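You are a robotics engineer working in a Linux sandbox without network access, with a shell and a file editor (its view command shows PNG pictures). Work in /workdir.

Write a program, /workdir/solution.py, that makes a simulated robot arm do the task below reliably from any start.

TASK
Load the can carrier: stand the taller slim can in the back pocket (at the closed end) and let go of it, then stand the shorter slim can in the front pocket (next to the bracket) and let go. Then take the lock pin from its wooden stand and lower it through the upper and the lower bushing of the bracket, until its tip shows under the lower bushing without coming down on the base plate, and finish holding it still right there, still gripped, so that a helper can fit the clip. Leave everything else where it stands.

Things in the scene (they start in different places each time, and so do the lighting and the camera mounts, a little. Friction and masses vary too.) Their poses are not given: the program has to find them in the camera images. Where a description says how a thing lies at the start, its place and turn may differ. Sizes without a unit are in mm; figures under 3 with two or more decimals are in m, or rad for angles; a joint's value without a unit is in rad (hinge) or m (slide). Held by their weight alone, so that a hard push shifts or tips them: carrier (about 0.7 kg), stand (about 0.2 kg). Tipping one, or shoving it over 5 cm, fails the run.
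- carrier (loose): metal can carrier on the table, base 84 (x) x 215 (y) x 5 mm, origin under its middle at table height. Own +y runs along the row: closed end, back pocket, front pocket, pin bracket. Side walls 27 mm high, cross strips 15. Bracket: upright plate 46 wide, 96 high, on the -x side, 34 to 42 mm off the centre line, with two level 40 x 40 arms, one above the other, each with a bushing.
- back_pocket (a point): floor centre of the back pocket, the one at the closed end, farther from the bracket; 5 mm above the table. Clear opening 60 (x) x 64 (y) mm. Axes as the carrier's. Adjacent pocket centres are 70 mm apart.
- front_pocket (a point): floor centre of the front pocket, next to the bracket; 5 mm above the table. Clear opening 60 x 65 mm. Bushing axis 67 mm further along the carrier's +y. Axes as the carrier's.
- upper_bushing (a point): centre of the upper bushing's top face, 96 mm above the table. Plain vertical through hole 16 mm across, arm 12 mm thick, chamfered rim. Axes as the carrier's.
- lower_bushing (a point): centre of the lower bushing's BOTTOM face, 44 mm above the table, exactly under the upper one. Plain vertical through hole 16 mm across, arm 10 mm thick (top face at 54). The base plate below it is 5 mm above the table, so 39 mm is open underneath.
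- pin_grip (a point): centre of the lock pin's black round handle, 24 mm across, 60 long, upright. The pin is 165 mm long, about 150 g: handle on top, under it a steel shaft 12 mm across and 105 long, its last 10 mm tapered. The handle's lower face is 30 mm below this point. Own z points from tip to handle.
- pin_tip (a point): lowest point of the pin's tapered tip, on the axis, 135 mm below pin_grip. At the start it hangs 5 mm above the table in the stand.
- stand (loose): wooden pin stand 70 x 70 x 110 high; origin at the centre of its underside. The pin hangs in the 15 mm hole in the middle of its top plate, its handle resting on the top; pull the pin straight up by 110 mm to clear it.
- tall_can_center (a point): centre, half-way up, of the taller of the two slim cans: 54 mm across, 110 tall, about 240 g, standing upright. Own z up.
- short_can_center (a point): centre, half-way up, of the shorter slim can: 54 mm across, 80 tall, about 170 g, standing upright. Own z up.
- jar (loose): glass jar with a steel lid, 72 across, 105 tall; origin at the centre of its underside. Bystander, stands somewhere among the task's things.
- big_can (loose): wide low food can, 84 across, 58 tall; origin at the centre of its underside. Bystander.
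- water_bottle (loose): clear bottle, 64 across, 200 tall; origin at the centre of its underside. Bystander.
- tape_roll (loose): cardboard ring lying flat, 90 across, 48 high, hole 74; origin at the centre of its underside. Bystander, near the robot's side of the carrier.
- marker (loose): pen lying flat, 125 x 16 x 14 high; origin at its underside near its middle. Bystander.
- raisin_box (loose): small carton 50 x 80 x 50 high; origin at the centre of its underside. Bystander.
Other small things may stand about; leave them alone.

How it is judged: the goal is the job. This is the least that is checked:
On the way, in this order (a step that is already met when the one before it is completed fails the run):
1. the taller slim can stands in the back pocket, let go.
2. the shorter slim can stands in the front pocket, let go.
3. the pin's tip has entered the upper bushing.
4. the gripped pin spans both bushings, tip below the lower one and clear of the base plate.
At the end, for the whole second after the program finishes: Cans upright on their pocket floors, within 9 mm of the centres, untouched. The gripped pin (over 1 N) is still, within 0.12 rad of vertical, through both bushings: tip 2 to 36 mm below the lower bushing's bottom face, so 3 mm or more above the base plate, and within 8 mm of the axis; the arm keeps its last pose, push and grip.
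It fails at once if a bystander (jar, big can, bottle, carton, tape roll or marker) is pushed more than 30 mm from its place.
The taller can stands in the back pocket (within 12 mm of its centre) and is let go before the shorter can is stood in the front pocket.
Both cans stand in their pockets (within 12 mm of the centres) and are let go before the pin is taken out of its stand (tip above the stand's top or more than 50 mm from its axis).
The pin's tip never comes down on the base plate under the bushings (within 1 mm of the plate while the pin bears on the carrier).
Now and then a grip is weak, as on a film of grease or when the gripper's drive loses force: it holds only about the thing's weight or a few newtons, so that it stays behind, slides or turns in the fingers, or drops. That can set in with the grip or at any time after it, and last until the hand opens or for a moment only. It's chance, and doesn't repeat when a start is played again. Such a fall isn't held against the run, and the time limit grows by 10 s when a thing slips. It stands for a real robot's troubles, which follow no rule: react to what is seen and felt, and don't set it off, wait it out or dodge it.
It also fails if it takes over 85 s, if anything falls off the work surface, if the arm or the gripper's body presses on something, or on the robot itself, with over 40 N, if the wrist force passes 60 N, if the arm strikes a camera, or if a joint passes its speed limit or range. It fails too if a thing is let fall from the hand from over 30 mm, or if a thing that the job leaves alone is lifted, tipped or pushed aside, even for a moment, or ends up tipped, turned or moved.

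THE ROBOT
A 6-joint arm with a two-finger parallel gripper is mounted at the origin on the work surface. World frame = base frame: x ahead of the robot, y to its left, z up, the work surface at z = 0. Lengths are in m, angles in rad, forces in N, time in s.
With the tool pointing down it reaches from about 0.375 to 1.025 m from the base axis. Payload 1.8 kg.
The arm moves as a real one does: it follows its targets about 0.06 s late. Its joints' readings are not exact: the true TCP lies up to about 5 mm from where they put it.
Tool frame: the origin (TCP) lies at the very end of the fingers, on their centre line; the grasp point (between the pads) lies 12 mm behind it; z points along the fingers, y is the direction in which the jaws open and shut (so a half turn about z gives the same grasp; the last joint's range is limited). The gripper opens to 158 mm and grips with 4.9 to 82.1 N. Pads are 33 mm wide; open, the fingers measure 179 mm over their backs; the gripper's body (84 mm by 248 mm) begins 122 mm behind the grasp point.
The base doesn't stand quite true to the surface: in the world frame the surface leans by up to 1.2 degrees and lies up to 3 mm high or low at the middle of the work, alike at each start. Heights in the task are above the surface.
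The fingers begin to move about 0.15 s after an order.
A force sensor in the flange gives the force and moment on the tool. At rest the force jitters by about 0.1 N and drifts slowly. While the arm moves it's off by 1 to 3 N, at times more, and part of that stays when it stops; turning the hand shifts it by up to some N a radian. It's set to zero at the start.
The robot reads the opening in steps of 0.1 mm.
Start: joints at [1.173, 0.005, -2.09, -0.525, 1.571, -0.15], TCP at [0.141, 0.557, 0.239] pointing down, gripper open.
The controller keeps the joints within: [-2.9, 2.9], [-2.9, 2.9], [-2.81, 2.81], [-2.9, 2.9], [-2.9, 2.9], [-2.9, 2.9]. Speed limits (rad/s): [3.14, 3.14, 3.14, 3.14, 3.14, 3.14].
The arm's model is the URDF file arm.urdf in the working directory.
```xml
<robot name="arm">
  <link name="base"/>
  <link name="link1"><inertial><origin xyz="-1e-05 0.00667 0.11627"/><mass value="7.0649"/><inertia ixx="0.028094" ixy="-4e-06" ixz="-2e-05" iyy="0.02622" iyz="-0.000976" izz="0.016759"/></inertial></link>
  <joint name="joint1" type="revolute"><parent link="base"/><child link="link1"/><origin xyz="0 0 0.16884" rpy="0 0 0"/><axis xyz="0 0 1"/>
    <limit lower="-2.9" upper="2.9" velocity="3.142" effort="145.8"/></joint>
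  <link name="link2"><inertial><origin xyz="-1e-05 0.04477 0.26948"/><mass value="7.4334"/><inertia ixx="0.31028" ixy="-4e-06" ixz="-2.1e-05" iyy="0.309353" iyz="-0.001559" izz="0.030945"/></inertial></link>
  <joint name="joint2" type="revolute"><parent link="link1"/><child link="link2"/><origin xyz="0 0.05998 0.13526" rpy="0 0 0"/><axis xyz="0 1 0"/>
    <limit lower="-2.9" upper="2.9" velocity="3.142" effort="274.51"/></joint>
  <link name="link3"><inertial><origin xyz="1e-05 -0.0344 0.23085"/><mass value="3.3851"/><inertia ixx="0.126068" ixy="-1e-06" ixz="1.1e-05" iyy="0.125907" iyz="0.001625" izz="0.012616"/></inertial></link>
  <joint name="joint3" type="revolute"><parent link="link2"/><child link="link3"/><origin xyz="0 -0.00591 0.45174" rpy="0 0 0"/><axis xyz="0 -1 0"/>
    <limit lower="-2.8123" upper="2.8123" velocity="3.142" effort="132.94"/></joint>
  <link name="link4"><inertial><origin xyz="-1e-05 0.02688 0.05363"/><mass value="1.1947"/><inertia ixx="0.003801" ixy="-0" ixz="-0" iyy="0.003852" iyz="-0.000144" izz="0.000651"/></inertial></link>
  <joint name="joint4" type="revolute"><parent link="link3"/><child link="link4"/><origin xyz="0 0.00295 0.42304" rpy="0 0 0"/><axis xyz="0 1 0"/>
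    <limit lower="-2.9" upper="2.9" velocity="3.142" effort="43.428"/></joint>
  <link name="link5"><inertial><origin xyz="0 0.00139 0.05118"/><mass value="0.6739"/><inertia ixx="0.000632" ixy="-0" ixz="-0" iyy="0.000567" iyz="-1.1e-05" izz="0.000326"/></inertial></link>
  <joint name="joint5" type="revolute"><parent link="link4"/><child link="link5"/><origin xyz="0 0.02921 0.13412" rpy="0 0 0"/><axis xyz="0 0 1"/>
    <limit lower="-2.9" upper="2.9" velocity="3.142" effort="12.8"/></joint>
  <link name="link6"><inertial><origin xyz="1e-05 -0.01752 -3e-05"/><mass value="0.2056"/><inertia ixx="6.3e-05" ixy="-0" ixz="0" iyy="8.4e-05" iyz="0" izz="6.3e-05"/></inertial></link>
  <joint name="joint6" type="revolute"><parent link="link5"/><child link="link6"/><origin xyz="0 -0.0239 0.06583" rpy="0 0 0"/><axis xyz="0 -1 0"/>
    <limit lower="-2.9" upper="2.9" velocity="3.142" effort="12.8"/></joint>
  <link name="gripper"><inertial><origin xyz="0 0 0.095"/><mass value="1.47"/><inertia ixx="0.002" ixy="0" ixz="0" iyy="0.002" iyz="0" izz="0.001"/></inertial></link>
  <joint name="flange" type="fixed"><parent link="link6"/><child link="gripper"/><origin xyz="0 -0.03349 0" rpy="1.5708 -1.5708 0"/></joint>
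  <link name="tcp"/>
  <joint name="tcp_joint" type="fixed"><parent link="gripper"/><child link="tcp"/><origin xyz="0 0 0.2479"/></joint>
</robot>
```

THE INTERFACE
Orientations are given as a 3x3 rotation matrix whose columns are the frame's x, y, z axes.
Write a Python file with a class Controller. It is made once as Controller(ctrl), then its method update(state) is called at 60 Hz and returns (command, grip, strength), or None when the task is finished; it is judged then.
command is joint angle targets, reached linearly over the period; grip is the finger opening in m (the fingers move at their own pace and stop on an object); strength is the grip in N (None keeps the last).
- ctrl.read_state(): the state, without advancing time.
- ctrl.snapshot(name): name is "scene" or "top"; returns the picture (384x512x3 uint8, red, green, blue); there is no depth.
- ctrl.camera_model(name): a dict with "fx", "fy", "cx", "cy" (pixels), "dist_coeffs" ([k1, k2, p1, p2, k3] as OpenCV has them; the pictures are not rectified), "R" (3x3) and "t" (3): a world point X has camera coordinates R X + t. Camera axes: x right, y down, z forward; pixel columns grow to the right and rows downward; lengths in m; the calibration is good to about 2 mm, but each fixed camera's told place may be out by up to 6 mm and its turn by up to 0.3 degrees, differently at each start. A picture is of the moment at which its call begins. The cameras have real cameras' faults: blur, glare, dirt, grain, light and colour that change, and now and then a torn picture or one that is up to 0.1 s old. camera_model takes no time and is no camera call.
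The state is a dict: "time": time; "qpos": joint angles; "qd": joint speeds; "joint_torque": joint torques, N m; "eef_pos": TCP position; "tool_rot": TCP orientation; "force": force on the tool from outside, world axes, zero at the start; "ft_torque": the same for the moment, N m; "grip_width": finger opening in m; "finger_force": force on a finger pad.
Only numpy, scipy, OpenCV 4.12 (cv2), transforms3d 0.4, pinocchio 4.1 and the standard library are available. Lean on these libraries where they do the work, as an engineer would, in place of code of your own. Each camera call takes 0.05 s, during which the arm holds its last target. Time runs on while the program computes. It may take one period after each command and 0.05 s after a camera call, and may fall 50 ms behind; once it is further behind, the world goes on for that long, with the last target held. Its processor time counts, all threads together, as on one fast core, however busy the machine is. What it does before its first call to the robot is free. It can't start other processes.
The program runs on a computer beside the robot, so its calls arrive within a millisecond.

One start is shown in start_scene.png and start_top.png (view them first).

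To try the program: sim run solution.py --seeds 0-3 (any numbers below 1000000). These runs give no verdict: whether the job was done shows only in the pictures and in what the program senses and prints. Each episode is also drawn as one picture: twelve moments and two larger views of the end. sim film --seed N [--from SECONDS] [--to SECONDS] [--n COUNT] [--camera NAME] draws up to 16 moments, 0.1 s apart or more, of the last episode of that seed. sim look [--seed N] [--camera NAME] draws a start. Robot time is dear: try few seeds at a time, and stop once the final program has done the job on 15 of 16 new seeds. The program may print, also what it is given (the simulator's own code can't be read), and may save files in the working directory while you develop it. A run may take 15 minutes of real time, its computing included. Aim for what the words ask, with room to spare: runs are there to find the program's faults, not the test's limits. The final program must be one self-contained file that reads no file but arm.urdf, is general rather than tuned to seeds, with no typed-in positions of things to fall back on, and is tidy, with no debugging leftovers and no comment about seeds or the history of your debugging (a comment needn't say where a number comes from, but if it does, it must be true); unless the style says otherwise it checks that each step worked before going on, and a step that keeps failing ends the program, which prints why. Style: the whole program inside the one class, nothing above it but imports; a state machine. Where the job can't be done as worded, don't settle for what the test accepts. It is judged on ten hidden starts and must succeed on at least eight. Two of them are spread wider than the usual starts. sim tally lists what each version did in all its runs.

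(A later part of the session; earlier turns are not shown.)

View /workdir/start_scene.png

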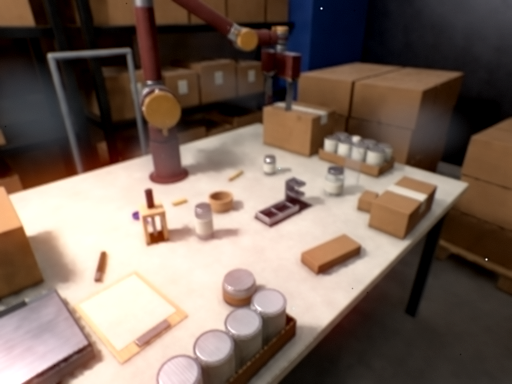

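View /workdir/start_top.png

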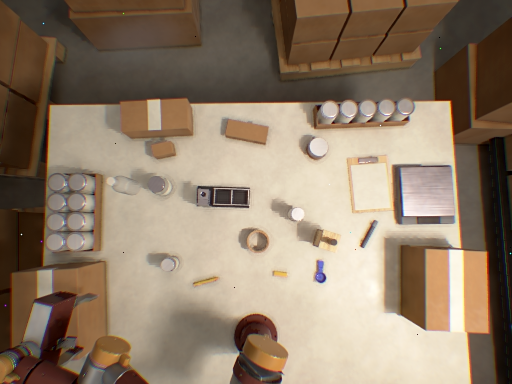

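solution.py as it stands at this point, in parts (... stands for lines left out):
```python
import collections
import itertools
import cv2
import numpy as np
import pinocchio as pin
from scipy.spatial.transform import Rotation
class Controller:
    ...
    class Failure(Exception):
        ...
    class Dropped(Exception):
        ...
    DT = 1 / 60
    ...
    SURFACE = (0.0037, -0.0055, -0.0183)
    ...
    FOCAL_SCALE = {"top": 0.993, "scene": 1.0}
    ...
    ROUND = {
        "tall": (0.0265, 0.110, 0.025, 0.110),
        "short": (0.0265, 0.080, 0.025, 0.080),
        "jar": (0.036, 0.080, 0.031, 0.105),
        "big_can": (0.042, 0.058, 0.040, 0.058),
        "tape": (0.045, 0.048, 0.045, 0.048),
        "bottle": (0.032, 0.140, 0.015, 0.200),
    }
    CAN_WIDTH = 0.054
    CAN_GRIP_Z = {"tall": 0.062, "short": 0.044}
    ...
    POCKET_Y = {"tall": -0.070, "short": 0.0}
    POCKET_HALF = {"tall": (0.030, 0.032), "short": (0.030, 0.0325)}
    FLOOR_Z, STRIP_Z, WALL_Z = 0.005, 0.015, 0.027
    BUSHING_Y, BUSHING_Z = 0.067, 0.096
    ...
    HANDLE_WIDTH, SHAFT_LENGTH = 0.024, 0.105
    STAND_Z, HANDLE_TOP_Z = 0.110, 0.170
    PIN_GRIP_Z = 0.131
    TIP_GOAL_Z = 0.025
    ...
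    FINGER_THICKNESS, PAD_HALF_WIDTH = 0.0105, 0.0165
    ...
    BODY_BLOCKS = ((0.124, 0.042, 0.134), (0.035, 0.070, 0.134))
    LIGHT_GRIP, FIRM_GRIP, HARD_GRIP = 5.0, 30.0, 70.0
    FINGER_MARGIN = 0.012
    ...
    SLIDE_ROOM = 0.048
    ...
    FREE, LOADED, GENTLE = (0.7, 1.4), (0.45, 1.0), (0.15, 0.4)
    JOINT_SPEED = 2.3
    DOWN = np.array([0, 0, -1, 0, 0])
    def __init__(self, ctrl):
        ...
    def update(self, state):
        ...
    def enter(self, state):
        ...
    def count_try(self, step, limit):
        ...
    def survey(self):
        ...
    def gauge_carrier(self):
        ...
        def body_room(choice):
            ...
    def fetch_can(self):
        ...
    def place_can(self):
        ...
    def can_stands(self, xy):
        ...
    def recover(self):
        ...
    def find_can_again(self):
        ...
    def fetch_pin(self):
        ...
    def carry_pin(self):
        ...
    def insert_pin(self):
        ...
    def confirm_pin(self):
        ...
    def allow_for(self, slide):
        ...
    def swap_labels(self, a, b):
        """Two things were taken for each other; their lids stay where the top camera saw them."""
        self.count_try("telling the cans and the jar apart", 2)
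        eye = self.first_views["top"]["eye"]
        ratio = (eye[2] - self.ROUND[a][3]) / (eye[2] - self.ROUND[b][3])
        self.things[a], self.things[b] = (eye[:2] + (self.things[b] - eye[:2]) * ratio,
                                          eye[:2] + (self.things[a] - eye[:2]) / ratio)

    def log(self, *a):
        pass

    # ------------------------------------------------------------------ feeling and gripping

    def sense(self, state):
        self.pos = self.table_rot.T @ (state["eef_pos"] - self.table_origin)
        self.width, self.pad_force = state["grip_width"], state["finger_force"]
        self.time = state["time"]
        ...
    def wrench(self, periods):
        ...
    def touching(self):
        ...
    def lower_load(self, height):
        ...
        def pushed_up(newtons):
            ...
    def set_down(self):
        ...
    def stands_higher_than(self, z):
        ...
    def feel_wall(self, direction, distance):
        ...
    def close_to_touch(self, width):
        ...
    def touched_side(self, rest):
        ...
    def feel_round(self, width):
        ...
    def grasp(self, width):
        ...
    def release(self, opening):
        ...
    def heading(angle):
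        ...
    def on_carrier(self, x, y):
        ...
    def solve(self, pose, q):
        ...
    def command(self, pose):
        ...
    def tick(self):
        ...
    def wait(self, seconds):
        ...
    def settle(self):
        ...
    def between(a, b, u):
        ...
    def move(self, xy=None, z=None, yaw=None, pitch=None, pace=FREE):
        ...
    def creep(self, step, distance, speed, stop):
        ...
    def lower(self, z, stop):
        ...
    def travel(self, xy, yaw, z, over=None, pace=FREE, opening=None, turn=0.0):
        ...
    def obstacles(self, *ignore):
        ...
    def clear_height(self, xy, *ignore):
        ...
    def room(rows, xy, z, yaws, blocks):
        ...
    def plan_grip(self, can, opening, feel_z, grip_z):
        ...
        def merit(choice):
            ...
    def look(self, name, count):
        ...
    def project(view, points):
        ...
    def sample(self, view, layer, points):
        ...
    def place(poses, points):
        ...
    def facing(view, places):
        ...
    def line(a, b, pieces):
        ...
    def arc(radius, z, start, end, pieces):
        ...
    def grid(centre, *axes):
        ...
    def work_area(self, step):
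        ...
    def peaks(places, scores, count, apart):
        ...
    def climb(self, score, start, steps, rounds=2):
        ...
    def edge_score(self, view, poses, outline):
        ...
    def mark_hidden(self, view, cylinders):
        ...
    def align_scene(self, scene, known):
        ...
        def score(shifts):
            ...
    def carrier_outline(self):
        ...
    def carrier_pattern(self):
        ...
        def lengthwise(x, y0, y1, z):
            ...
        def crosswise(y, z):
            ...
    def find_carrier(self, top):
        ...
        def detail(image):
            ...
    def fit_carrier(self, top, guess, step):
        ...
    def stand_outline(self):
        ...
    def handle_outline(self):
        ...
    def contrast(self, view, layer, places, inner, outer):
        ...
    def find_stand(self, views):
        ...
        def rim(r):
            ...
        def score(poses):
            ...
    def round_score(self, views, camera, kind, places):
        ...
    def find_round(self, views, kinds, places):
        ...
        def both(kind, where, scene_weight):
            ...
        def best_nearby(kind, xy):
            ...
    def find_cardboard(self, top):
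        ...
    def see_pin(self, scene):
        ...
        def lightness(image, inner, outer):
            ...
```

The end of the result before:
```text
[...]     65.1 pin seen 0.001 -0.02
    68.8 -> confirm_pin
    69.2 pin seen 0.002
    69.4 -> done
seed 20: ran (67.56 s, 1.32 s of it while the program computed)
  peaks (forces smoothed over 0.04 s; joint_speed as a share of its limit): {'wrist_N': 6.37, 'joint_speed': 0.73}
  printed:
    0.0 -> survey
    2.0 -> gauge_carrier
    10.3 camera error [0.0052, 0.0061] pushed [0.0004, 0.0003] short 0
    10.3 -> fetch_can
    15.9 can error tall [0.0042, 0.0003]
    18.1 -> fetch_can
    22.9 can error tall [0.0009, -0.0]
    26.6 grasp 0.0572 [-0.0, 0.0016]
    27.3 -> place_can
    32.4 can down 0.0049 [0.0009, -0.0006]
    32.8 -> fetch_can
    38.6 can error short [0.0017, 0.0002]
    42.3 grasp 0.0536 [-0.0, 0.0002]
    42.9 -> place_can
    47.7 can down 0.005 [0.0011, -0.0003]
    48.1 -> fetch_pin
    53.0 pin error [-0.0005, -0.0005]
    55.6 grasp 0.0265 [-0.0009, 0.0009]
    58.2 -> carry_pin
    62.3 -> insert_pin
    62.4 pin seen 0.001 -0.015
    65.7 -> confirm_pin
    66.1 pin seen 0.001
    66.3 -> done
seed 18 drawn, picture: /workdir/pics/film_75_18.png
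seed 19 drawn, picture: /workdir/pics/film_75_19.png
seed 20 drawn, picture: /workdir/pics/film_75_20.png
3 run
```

```bash
cd /workdir; cp solution.py dev/solution_logged.py; python - <<'E'
import re
s=open('solution.py').read()
s=s.replace("    def log(self, *a):\n        pass\n\n","")
s=re.sub(r"\n +self\.log\(.*","",s)
open('solution.py','w').write(s)
E
sed -n 1,480p solution.py; awk 'length>120{print FILENAME": "FNR": "length}' solution.py; wc -l solution.py
```

```text
import collections
import itertools

import cv2
import numpy as np
import pinocchio as pin
from scipy.spatial.transform import Rotation


class Controller:
    """Loads two cans into the carrier and holds the lock pin through its bushings.

    The cameras find the things to about a centimetre and the fingers feel out the rest.
    All positions are in the table frame, whose z = 0 plane is the work surface. A hand pose
    is (x, y, z, yaw, pitch): the TCP points down with its jaws along the heading yaw, and is
    then tipped by pitch about that heading.

    Each state of the machine is a generator that yields once per control period and returns
    the name of the next state.
    """

    class Failure(Exception):
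        """The job cannot go on."""

    class Dropped(Exception):
        """The fingers have lost what they held."""

    DT = 1 / 60
    # The work surface in the base frame, z = z0 + sx * x + sy * y, measured by touching it.
    SURFACE = (0.0037, -0.0055, -0.0183)
    # True over stated focal length, measured by comparing seen and felt places.
    FOCAL_SCALE = {"top": 0.993, "scene": 1.0}

    # Round upright things: body radius, body height, lid radius, full height.
    ROUND = {
        "tall": (0.0265, 0.110, 0.025, 0.110),
        "short": (0.0265, 0.080, 0.025, 0.080),
        "jar": (0.036, 0.080, 0.031, 0.105),
        "big_can": (0.042, 0.058, 0.040, 0.058),
        "tape": (0.045, 0.048, 0.045, 0.048),
        "bottle": (0.032, 0.140, 0.015, 0.200),
    }
    CAN_WIDTH = 0.054
    CAN_GRIP_Z = {"tall": 0.062, "short": 0.044}

    # Carrier, in its own frame.
    POCKET_Y = {"tall": -0.070, "short": 0.0}
    POCKET_HALF = {"tall": (0.030, 0.032), "short": (0.030, 0.0325)}
    FLOOR_Z, STRIP_Z, WALL_Z = 0.005, 0.015, 0.027
    BUSHING_Y, BUSHING_Z = 0.067, 0.096

    # Pin and stand.
    HANDLE_WIDTH, SHAFT_LENGTH = 0.024, 0.105
    STAND_Z, HANDLE_TOP_Z = 0.110, 0.170
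    PIN_GRIP_Z = 0.131
    TIP_GOAL_Z = 0.025

    # Gripper.
    FINGER_THICKNESS, PAD_HALF_WIDTH = 0.0105, 0.0165
    # Its body and the fitting on its side: half sizes along and across the jaws, height above the TCP.
    BODY_BLOCKS = ((0.124, 0.042, 0.134), (0.035, 0.070, 0.134))
    LIGHT_GRIP, FIRM_GRIP, HARD_GRIP = 5.0, 30.0, 70.0
    FINGER_MARGIN = 0.012
    # How far a thing can slide down before the fingers lose it.
    SLIDE_ROOM = 0.048

    # Speed and acceleration of the hand.
    FREE, LOADED, GENTLE = (0.7, 1.4), (0.45, 1.0), (0.15, 0.4)
    JOINT_SPEED = 2.3
    DOWN = np.array([0, 0, -1, 0, 0])

    def __init__(self, ctrl):
        cv2.setNumThreads(1)
        self.ctrl = ctrl
        self.model = pin.buildModelFromUrdf("arm.urdf")
        self.data = self.model.createData()
        self.tcp = self.model.getFrameId("tcp")
        z0, sx, sy = self.SURFACE
        self.table_rot = Rotation.from_rotvec([sy, -sx, 0]).as_matrix()
        self.table_origin = np.array([0, 0, z0])

        self.q = self.goal = self.home = None
        self.last_step = np.zeros(5)
        self.opening, self.strength = 0.0, self.LIGHT_GRIP
        self.history = []

        self.camera_error, self.scene_shift = np.zeros(2), np.zeros(2)
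        self.first_views = self.carrier = self.cardboard = None
        self.things = {}
        self.cans_left = ["tall", "short"]
        self.pin_home = "stand"
        self.held_width = None
        # From the TCP down to the lowest point of the held thing: now, and when it was gripped.
        self.hang = self.gripped_hang = 0.0
        self.tries = collections.Counter()
        self.enter("survey")

    # ------------------------------------------------------------------ state machine

    def update(self, state):
        self.sense(state)
        while self.state != "done":
            try:
                next(self.steps)
                return self.q, self.opening, self.strength
            except StopIteration as end:
                self.enter(end.value)
            except self.Dropped:
                self.held_width = None
                self.enter("recover")
            except self.Failure as reason:
                print(f"Stopped in state '{self.state}': {reason}")
                self.enter("done")
        return None

    def enter(self, state):
        self.state = state
        if state != "done":
            self.steps = getattr(self, state)()

    def count_try(self, step, limit):
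        """Return how often this step was tried before; give up after limit tries."""
        if self.tries[step] == limit:
            raise self.Failure(f"{step} failed {limit} times")
        self.tries[step] += 1
        return self.tries[step] - 1

    def survey(self):
        """Find everything while the arm is still out of the way."""
        earlier = self.count_try("finding the cans", 3)
        yield
        views = self.first_views = {name: self.look(name, 6 + 4 * earlier) for name in ("top", "scene")}
        self.carrier = self.find_carrier(views["top"])
        known = [(self.carrier, self.carrier_outline())]
        self.align_scene(views["scene"], known)
        stand = self.find_stand(views)
        known += [(stand, self.stand_outline()), (self.facing(views["scene"], stand[None])[0], self.handle_outline())]
        self.align_scene(views["scene"], known)
        self.things = {"stand": stand[:2]}
        places = self.work_area(0.005)
        local = (places - self.carrier[:2]) @ Rotation.from_euler("z", self.carrier[2]).as_matrix()[:2, :2]
        found, scores = self.find_round(views, list(self.ROUND), places[(np.abs(local) > (0.06, 0.125)).any(axis=1)])
        if min(scores["tall"], scores["short"]) < 0.7:
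            return "survey"
        self.things.update(found)
        self.cardboard = self.find_cardboard(views["top"])
        yield
        return "gauge_carrier"

    def gauge_carrier(self):
        """Feel two walls of a pocket, which ties the cameras to the arm."""
        nudge = (0, 0.009, -0.009)[self.count_try("feeling the carrier", 3)]
        z, self.opening = self.FLOOR_Z + 0.005, 0.004

        def body_room(choice):
            centre, yaw = self.on_carrier(0, self.POCKET_Y[choice[0]]), self.carrier[2] + choice[1] * np.pi / 2
            return min(self.room(self.obstacles(), centre, z, [yaw], self.BODY_BLOCKS)[0], 0.03)

        pocket, turned = max([("short", 0), ("tall", 0), ("tall", 1)], key=body_room)
        seen = self.on_carrier(0, self.POCKET_Y[pocket])
        yield from self.travel(self.on_carrier(0, self.POCKET_Y[pocket] + nudge),
                               self.carrier[2] + turned * np.pi / 2, self.WALL_Z + 0.006, over=self.home[2])
        if (yield from self.lower(z, self.touching)):
            return "gauge_carrier"
        reach = np.roll((self.width / 2 + self.FINGER_THICKNESS, self.PAD_HALF_WIDTH), turned)
        error, pushed = np.zeros(2), np.zeros(2)
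        for i, gap in enumerate(self.POCKET_HALF[pocket] - reach):
            axis = self.heading(self.carrier[2] + i * np.pi / 2)
            start = self.goal[:2]
            contact = yield from self.feel_wall(axis, gap + 0.02)
            if contact is None:
                raise self.Failure("there is no pocket wall where the cameras saw one")
            first, last = contact
            error += axis * ((first - seen) @ axis - gap)
            pushed += axis * ((last - first) @ axis)
            yield from self.move(xy=start + axis * ((last - start) @ axis - gap))
        self.camera_error = error
        self.carrier[:2] += error + pushed
        self.cardboard += error
        self.things = {name: xy + error for name, xy in self.things.items()}
        return "fetch_can"

    def fetch_can(self):
        """Feel the can from one direction, then grip it from another, so that it sits centred."""
        can = self.cans_left[0]
        self.count_try(f"picking up the {can} can", 5)
        top, grip_z = self.ROUND[can][3], self.CAN_GRIP_Z[can]
        opening = self.CAN_WIDTH + 2 * self.FINGER_MARGIN + 0.012 * self.tries[f"reaching round the {can} can"]
        yaw, turn = self.plan_grip(can, opening, top - 0.018, grip_z)
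        yield from self.travel(self.things[can], yaw, top + 0.008, opening=opening, turn=turn)
        if (yield from self.lower(top - 0.018, self.touching)):
            self.count_try(f"reaching round the {can} can", 2)
            return "fetch_can"
        centre = yield from self.feel_round(self.CAN_WIDTH)
        if centre is None:
            if can == "short" or self.tries["finding a dropped can"]:
                raise self.Failure(f"the {can} can does not stand where the cameras saw it")
            self.swap_labels("tall", "short")
            return "fetch_can"
        yield from self.move(xy=centre, yaw=self.goal[3] + turn)
        if (yield from self.lower(grip_z, self.touching)) or not (yield from self.grasp(self.CAN_WIDTH)):
            if self.width > self.CAN_WIDTH + 0.006:
                self.swap_labels(can, "jar")
            yield from self.release(opening + 0.008)
            return "fetch_can"
        self.things[can], self.hang = self.pos[:2], self.pos[2]
        return "place_can"

    def place_can(self):
        """Carry the can over its pocket, lower it until the floor takes it, and let go."""
        can = self.cans_left[0]
        pocket = self.on_carrier(0, self.POCKET_Y[can])
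        over = self.clear_height(pocket, can) + self.hang + self.SLIDE_ROOM
        yield from self.travel(pocket, self.carrier[2], self.hang + self.SLIDE_ROOM, over=over, pace=self.LOADED)
        height = yield from self.set_down()

        # Stopping at a rim's height means that the can is on that rim, or has slid that far.
        nudges = []
        if abs(height - self.STRIP_Z) < 0.003:
            nudges = [(0, -0.005), (0, 0.005)]
        elif abs(height - self.WALL_Z) < 0.003:
            nudges = [(-0.003, 0.002), (0.003, 0.002)]
        if nudges:
            for x, y in nudges + [(0, 0)]:
                yield from self.move(z=self.goal[2] + 0.004, pace=self.GENTLE)
                yield from self.move(xy=self.on_carrier(x, self.POCKET_Y[can] + y), pace=self.GENTLE)
                if (yield from self.set_down()) < height - 0.005:
                    height = self.pos[2] - self.hang
                    break
        yield from self.release(self.CAN_WIDTH + 2 * self.FINGER_MARGIN)
        if abs(height - self.FLOOR_Z) > 0.004:
            if (yield from self.stands_higher_than(self.FLOOR_Z + self.ROUND[can][3] + 0.003)):
                return "find_can_again"
        return self.can_stands(self.pos[:2])

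    def can_stands(self, xy):
        self.things[self.cans_left.pop(0)] = xy
        return "fetch_can" if self.cans_left else "fetch_pin"

    def recover(self):
        """Come to rest after the held thing has left the fingers."""
        for share in np.linspace(1, 0, 15)[:, None] * self.last_step:
            self.command(self.goal + share)
            yield
        if self.cans_left:
            return "find_can_again"
        for name, xy in (("stand", self.things["stand"]), ("bushing", self.on_carrier(0, self.BUSHING_Y))):
            if np.linalg.norm(self.pos[:2] - xy) < 0.02:
                self.pin_home = name
                return "fetch_pin"
        raise self.Failure("the pin fell on the way and no longer stands upright")

    def find_can_again(self):
        """Move the arm out of the picture and see where the can in hand has ended up."""
        can = self.cans_left[0]
        self.count_try("finding a dropped can", 3)
        places = self.grid(self.pos[:2], (0.15, 0.004), (0.15, 0.004))
        yield from self.travel(self.home[:2], self.home[3], self.home[2], over=self.home[2] + 0.01)
        views = {name: self.look(name, 5) for name in ("top", "scene")}
        carrier = self.fit_carrier(views["top"], self.carrier, 0.003)[0]
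        if np.abs((carrier - self.carrier) * (1, 1, 0.1)).max() > 0.0025:
            self.carrier = carrier
        found, scores = self.find_round(views, [can], places)
        yield
        if scores[can] < 0.9:
            raise self.Failure(f"the {can} can fell and no longer stands upright on the table")
        if np.linalg.norm(found[can] - self.on_carrier(0, self.POCKET_Y[can])) < 0.008:
            return self.can_stands(found[can])
        self.things[can] = found[can]
        return "fetch_can"

    def fetch_pin(self):
        """Feel the handle from one direction, grip it from the other and lift the pin."""
        self.count_try("picking up the pin", 4)
        bushing = self.on_carrier(0, self.BUSHING_Y)
        xy = self.things["stand"] if self.pin_home == "stand" else bushing
        opening = self.HANDLE_WIDTH + 2 * self.FINGER_MARGIN + 0.012 * self.tries["reaching round the pin"]
        # Jaws along the scene camera's line of sight let it see the pin slide or turn in them.
        sight = self.facing(self.first_views["scene"], bushing[None])[0, 2]
        yield from self.travel(xy, sight - np.pi / 2, self.HANDLE_TOP_Z + 0.008, opening=opening, turn=np.pi / 2)
        if (yield from self.lower(self.HANDLE_TOP_Z - 0.02, self.touching)):
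            self.count_try("reaching round the pin", 2)
            return "fetch_pin"
        centre = yield from self.feel_round(self.HANDLE_WIDTH)
        if centre is None:
            raise self.Failure(f"the pin's handle is not above the {self.pin_home}")
        yield from self.move(xy=centre, z=self.PIN_GRIP_Z, yaw=self.goal[3] + np.pi / 2)
        if not (yield from self.grasp(self.HANDLE_WIDTH)):
            yield from self.release(opening)
            return "fetch_pin"
        self.hang = self.gripped_hang = self.pos[2] - (self.STAND_Z - self.SHAFT_LENGTH)
        if self.pin_home == "bushing":
            yield from self.move(xy=bushing, z=self.hang + self.TIP_GOAL_Z, pace=self.GENTLE)
            return "confirm_pin"
        self.things["stand"] = self.pos[:2]
        yield from self.move(z=self.hang + self.STAND_Z + self.SLIDE_ROOM, pace=self.GENTLE)
        return "carry_pin"

    def carry_pin(self):
        """Bring the tip to just above the upper bushing."""
        bushing = self.on_carrier(0, self.BUSHING_Y)
        over = self.clear_height(bushing, "pin") + self.hang + self.SLIDE_ROOM
        yield from self.travel(bushing, self.goal[3], self.hang + self.BUSHING_Z + self.SLIDE_ROOM,
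                               over=over, pace=self.LOADED)
        yield from self.settle()
        if (yield from self.lower_load(self.BUSHING_Z + 0.012)):
            yield from self.move(z=self.goal[2] + 0.012, pace=self.GENTLE)
        return "insert_pin"

    def insert_pin(self):
        """See how the pin sits in the hand, then lower it through both bushings."""
        earlier = self.count_try("getting the pin into the bushings", 8)
        yield from self.wait(0.1)
        view = self.look("scene", 3)
        slide, pitch = self.see_pin(view)
        self.allow_for(slide)
        if earlier == 1 and abs(pitch) > 0.03:
            yield from self.move(z=self.hang + self.BUSHING_Z + 0.012, pace=self.GENTLE)
            yield from self.move(pitch=self.goal[4] - pitch, pace=self.GENTLE)
        if earlier > 1:
            nudge = 0.006 * self.heading(earlier * np.pi / 3)
            yield from self.move(xy=self.on_carrier(0, self.BUSHING_Y) + nudge, pace=self.GENTLE)
        yield from self.settle()
        if (yield from self.lower_load(self.TIP_GOAL_Z)):
            yield from self.move(z=self.hang + self.BUSHING_Z + 0.012, pace=self.GENTLE)
            return "insert_pin"
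        return "confirm_pin"

    def confirm_pin(self):
        """Check that the pin has kept its height in the hand, and hold it still."""
        self.count_try("holding the pin at its height", 5)
        yield from self.wait(0.4)
        slide, _ = self.see_pin(self.look("scene", 3))
        yield from self.tick()
        if not self.allow_for(slide):
            if self.pad_force < 1:
                return "confirm_pin"
            return "done"
        if self.hang + self.TIP_GOAL_Z > self.goal[2]:
            yield from self.move(z=self.hang + self.TIP_GOAL_Z, pace=self.GENTLE)
        elif (yield from self.lower_load(self.TIP_GOAL_Z)):
            raise self.Failure("the pin is stuck in the bushings")
        return "confirm_pin"

    def allow_for(self, slide):
        """Take note of a seen slide of the pin; return whether it is large enough to matter."""
        # The bound keeps the tip off the base plate even if the picture misleads.
        hang = self.gripped_hang + max(slide, -0.012)
        matters = abs(hang - self.hang) > 0.007
        if matters:
            self.hang = hang
        return matters

    def swap_labels(self, a, b):
        """Two things were taken for each other; their lids stay where the top camera saw them."""
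        self.count_try("telling the cans and the jar apart", 2)
        eye = self.first_views["top"]["eye"]
        ratio = (eye[2] - self.ROUND[a][3]) / (eye[2] - self.ROUND[b][3])
        self.things[a], self.things[b] = (eye[:2] + (self.things[b] - eye[:2]) * ratio,
                                          eye[:2] + (self.things[a] - eye[:2]) / ratio)

    # ------------------------------------------------------------------ feeling and gripping

    def sense(self, state):
        self.pos = self.table_rot.T @ (state["eef_pos"] - self.table_origin)
        self.width, self.pad_force = state["grip_width"], state["finger_force"]
        self.time = state["time"]
        wrench = np.r_[state["force"] @ self.table_rot, state["ft_torque"] @ self.table_rot]
        self.history = self.history[-59:] + [wrench]
        if self.q is None:
            self.q = np.array(state["qpos"])
            jaw = self.table_rot.T @ state["tool_rot"][:, 1]
            self.goal = self.home = np.r_[self.pos, np.arctan2(jaw[1], jaw[0]), 0]
            self.opening = self.width

    def wrench(self, periods):
        return np.mean(self.history[-periods:], axis=0)

    def touching(self):
        """Whether an empty hand touches something."""
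        return self.pad_force > 0.02

    def lower_load(self, height):
        """Lower the held thing's lowest point to a height; return True if something bears it first."""
        def pushed_up(newtons):
            return lambda: self.wrench(2)[2] - rest > newtons

        while True:
            yield from self.wait(0.25)
            rest = self.wrench(8)[2]
            if not (yield from self.lower(self.hang + height, pushed_up(3))):
                return False
            # A real support pushes back harder when pressed; a sensor error does not.
            if (yield from self.creep(self.DOWN, 0.0025, 0.008, pushed_up(6))):
                return True

    def set_down(self):
        """Lower the held can as far as it goes; return the height of its underside."""
        yield from self.settle()
        yield from self.lower_load(self.FLOOR_Z - 0.009)
        return self.pos[2] - self.hang

    def stands_higher_than(self, z):
        """Whether the fingers, closed part of the way at this height, meet anything."""
        yield from self.move(z=z, pace=self.LOADED)
        opening = self.opening
        self.opening, self.strength = self.CAN_WIDTH - 0.008, self.LIGHT_GRIP
        yield from self.wait(0.5)
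        touched = self.touching()
        yield from self.release(opening)
        return touched

    def feel_wall(self, direction, distance):
        """Move until a finger touches; return the TCP at first contact and at its farthest."""
        step = np.r_[direction, 0, 0, 0]
        if not (yield from self.creep(step, distance, 0.015, self.touching)):
            return None
        first = last = self.pos[:2]
        for _ in range(12):
            self.command(self.goal - 0.0003 * step)
            yield from self.tick()
            if self.touching() and (self.pos[:2] - last) @ direction > 0:
                last = self.pos[:2]
        return first, last

    def close_to_touch(self, width):
        """Close slowly until a finger touches a thing this wide; return False if none does."""
        yield from self.settle()
        self.strength = self.LIGHT_GRIP
        while not self.touching():
            if self.width < width - 0.004:
                return False
            self.opening = max(self.opening - 0.022 * self.DT, 0)
            yield from self.tick()
        return True

    def touched_side(self, rest):
        """Unit vector towards the finger that touches, from the moment it puts on the wrist."""
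        jaw = self.heading(self.goal[3])
        mx, my = (self.wrench(6) - rest)[3:5]
        return jaw * np.sign(jaw @ (-my, mx))

    def feel_round(self, width):
        """Touch a round thing with one finger and open again; return its centre, or None."""
        opening = self.opening
        touched = yield from self.close_to_touch(width)
        self.opening = opening
        if not touched:
            return None
        first, rest = self.width, self.wrench(15)
        yield from self.wait(0.13)
        centre = self.pos[:2] + self.touched_side(rest) * max((first + self.width) / 2 - width, 0) / 2
        yield from self.wait(0.15)
        return centre

    def grasp(self, width):
        """Close on a thing, giving way to it; return whether it has the expected width."""
        if not (yield from self.close_to_touch(width)):
            return False
        first, rest = self.width, self.wrench(15)
        yield from self.wait(0.1)
        yield from self.move(xy=self.pos[:2] + self.touched_side(rest) * max(self.width - width - 0.001, 0) / 2)
        self.opening = 0.0
        yield from self.wait(0.25)
        self.strength = self.FIRM_GRIP
        yield from self.wait(0.3)
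        if abs(self.width - width) > 0.003 or not self.touching():
            return False
        self.held_width = self.width
        return True

    def release(self, opening):
        self.held_width = None
        self.opening = opening
        yield from self.wait(0.4)

    # ------------------------------------------------------------------ motion

    @staticmethod
    def heading(angle):
solution.py: 544: 124
solution.py: 742: 125
solution.py: 809: 123
solution.py: 845: 122
solution.py: 878: 123
solution.py: 892: 127
937 solution.py
```

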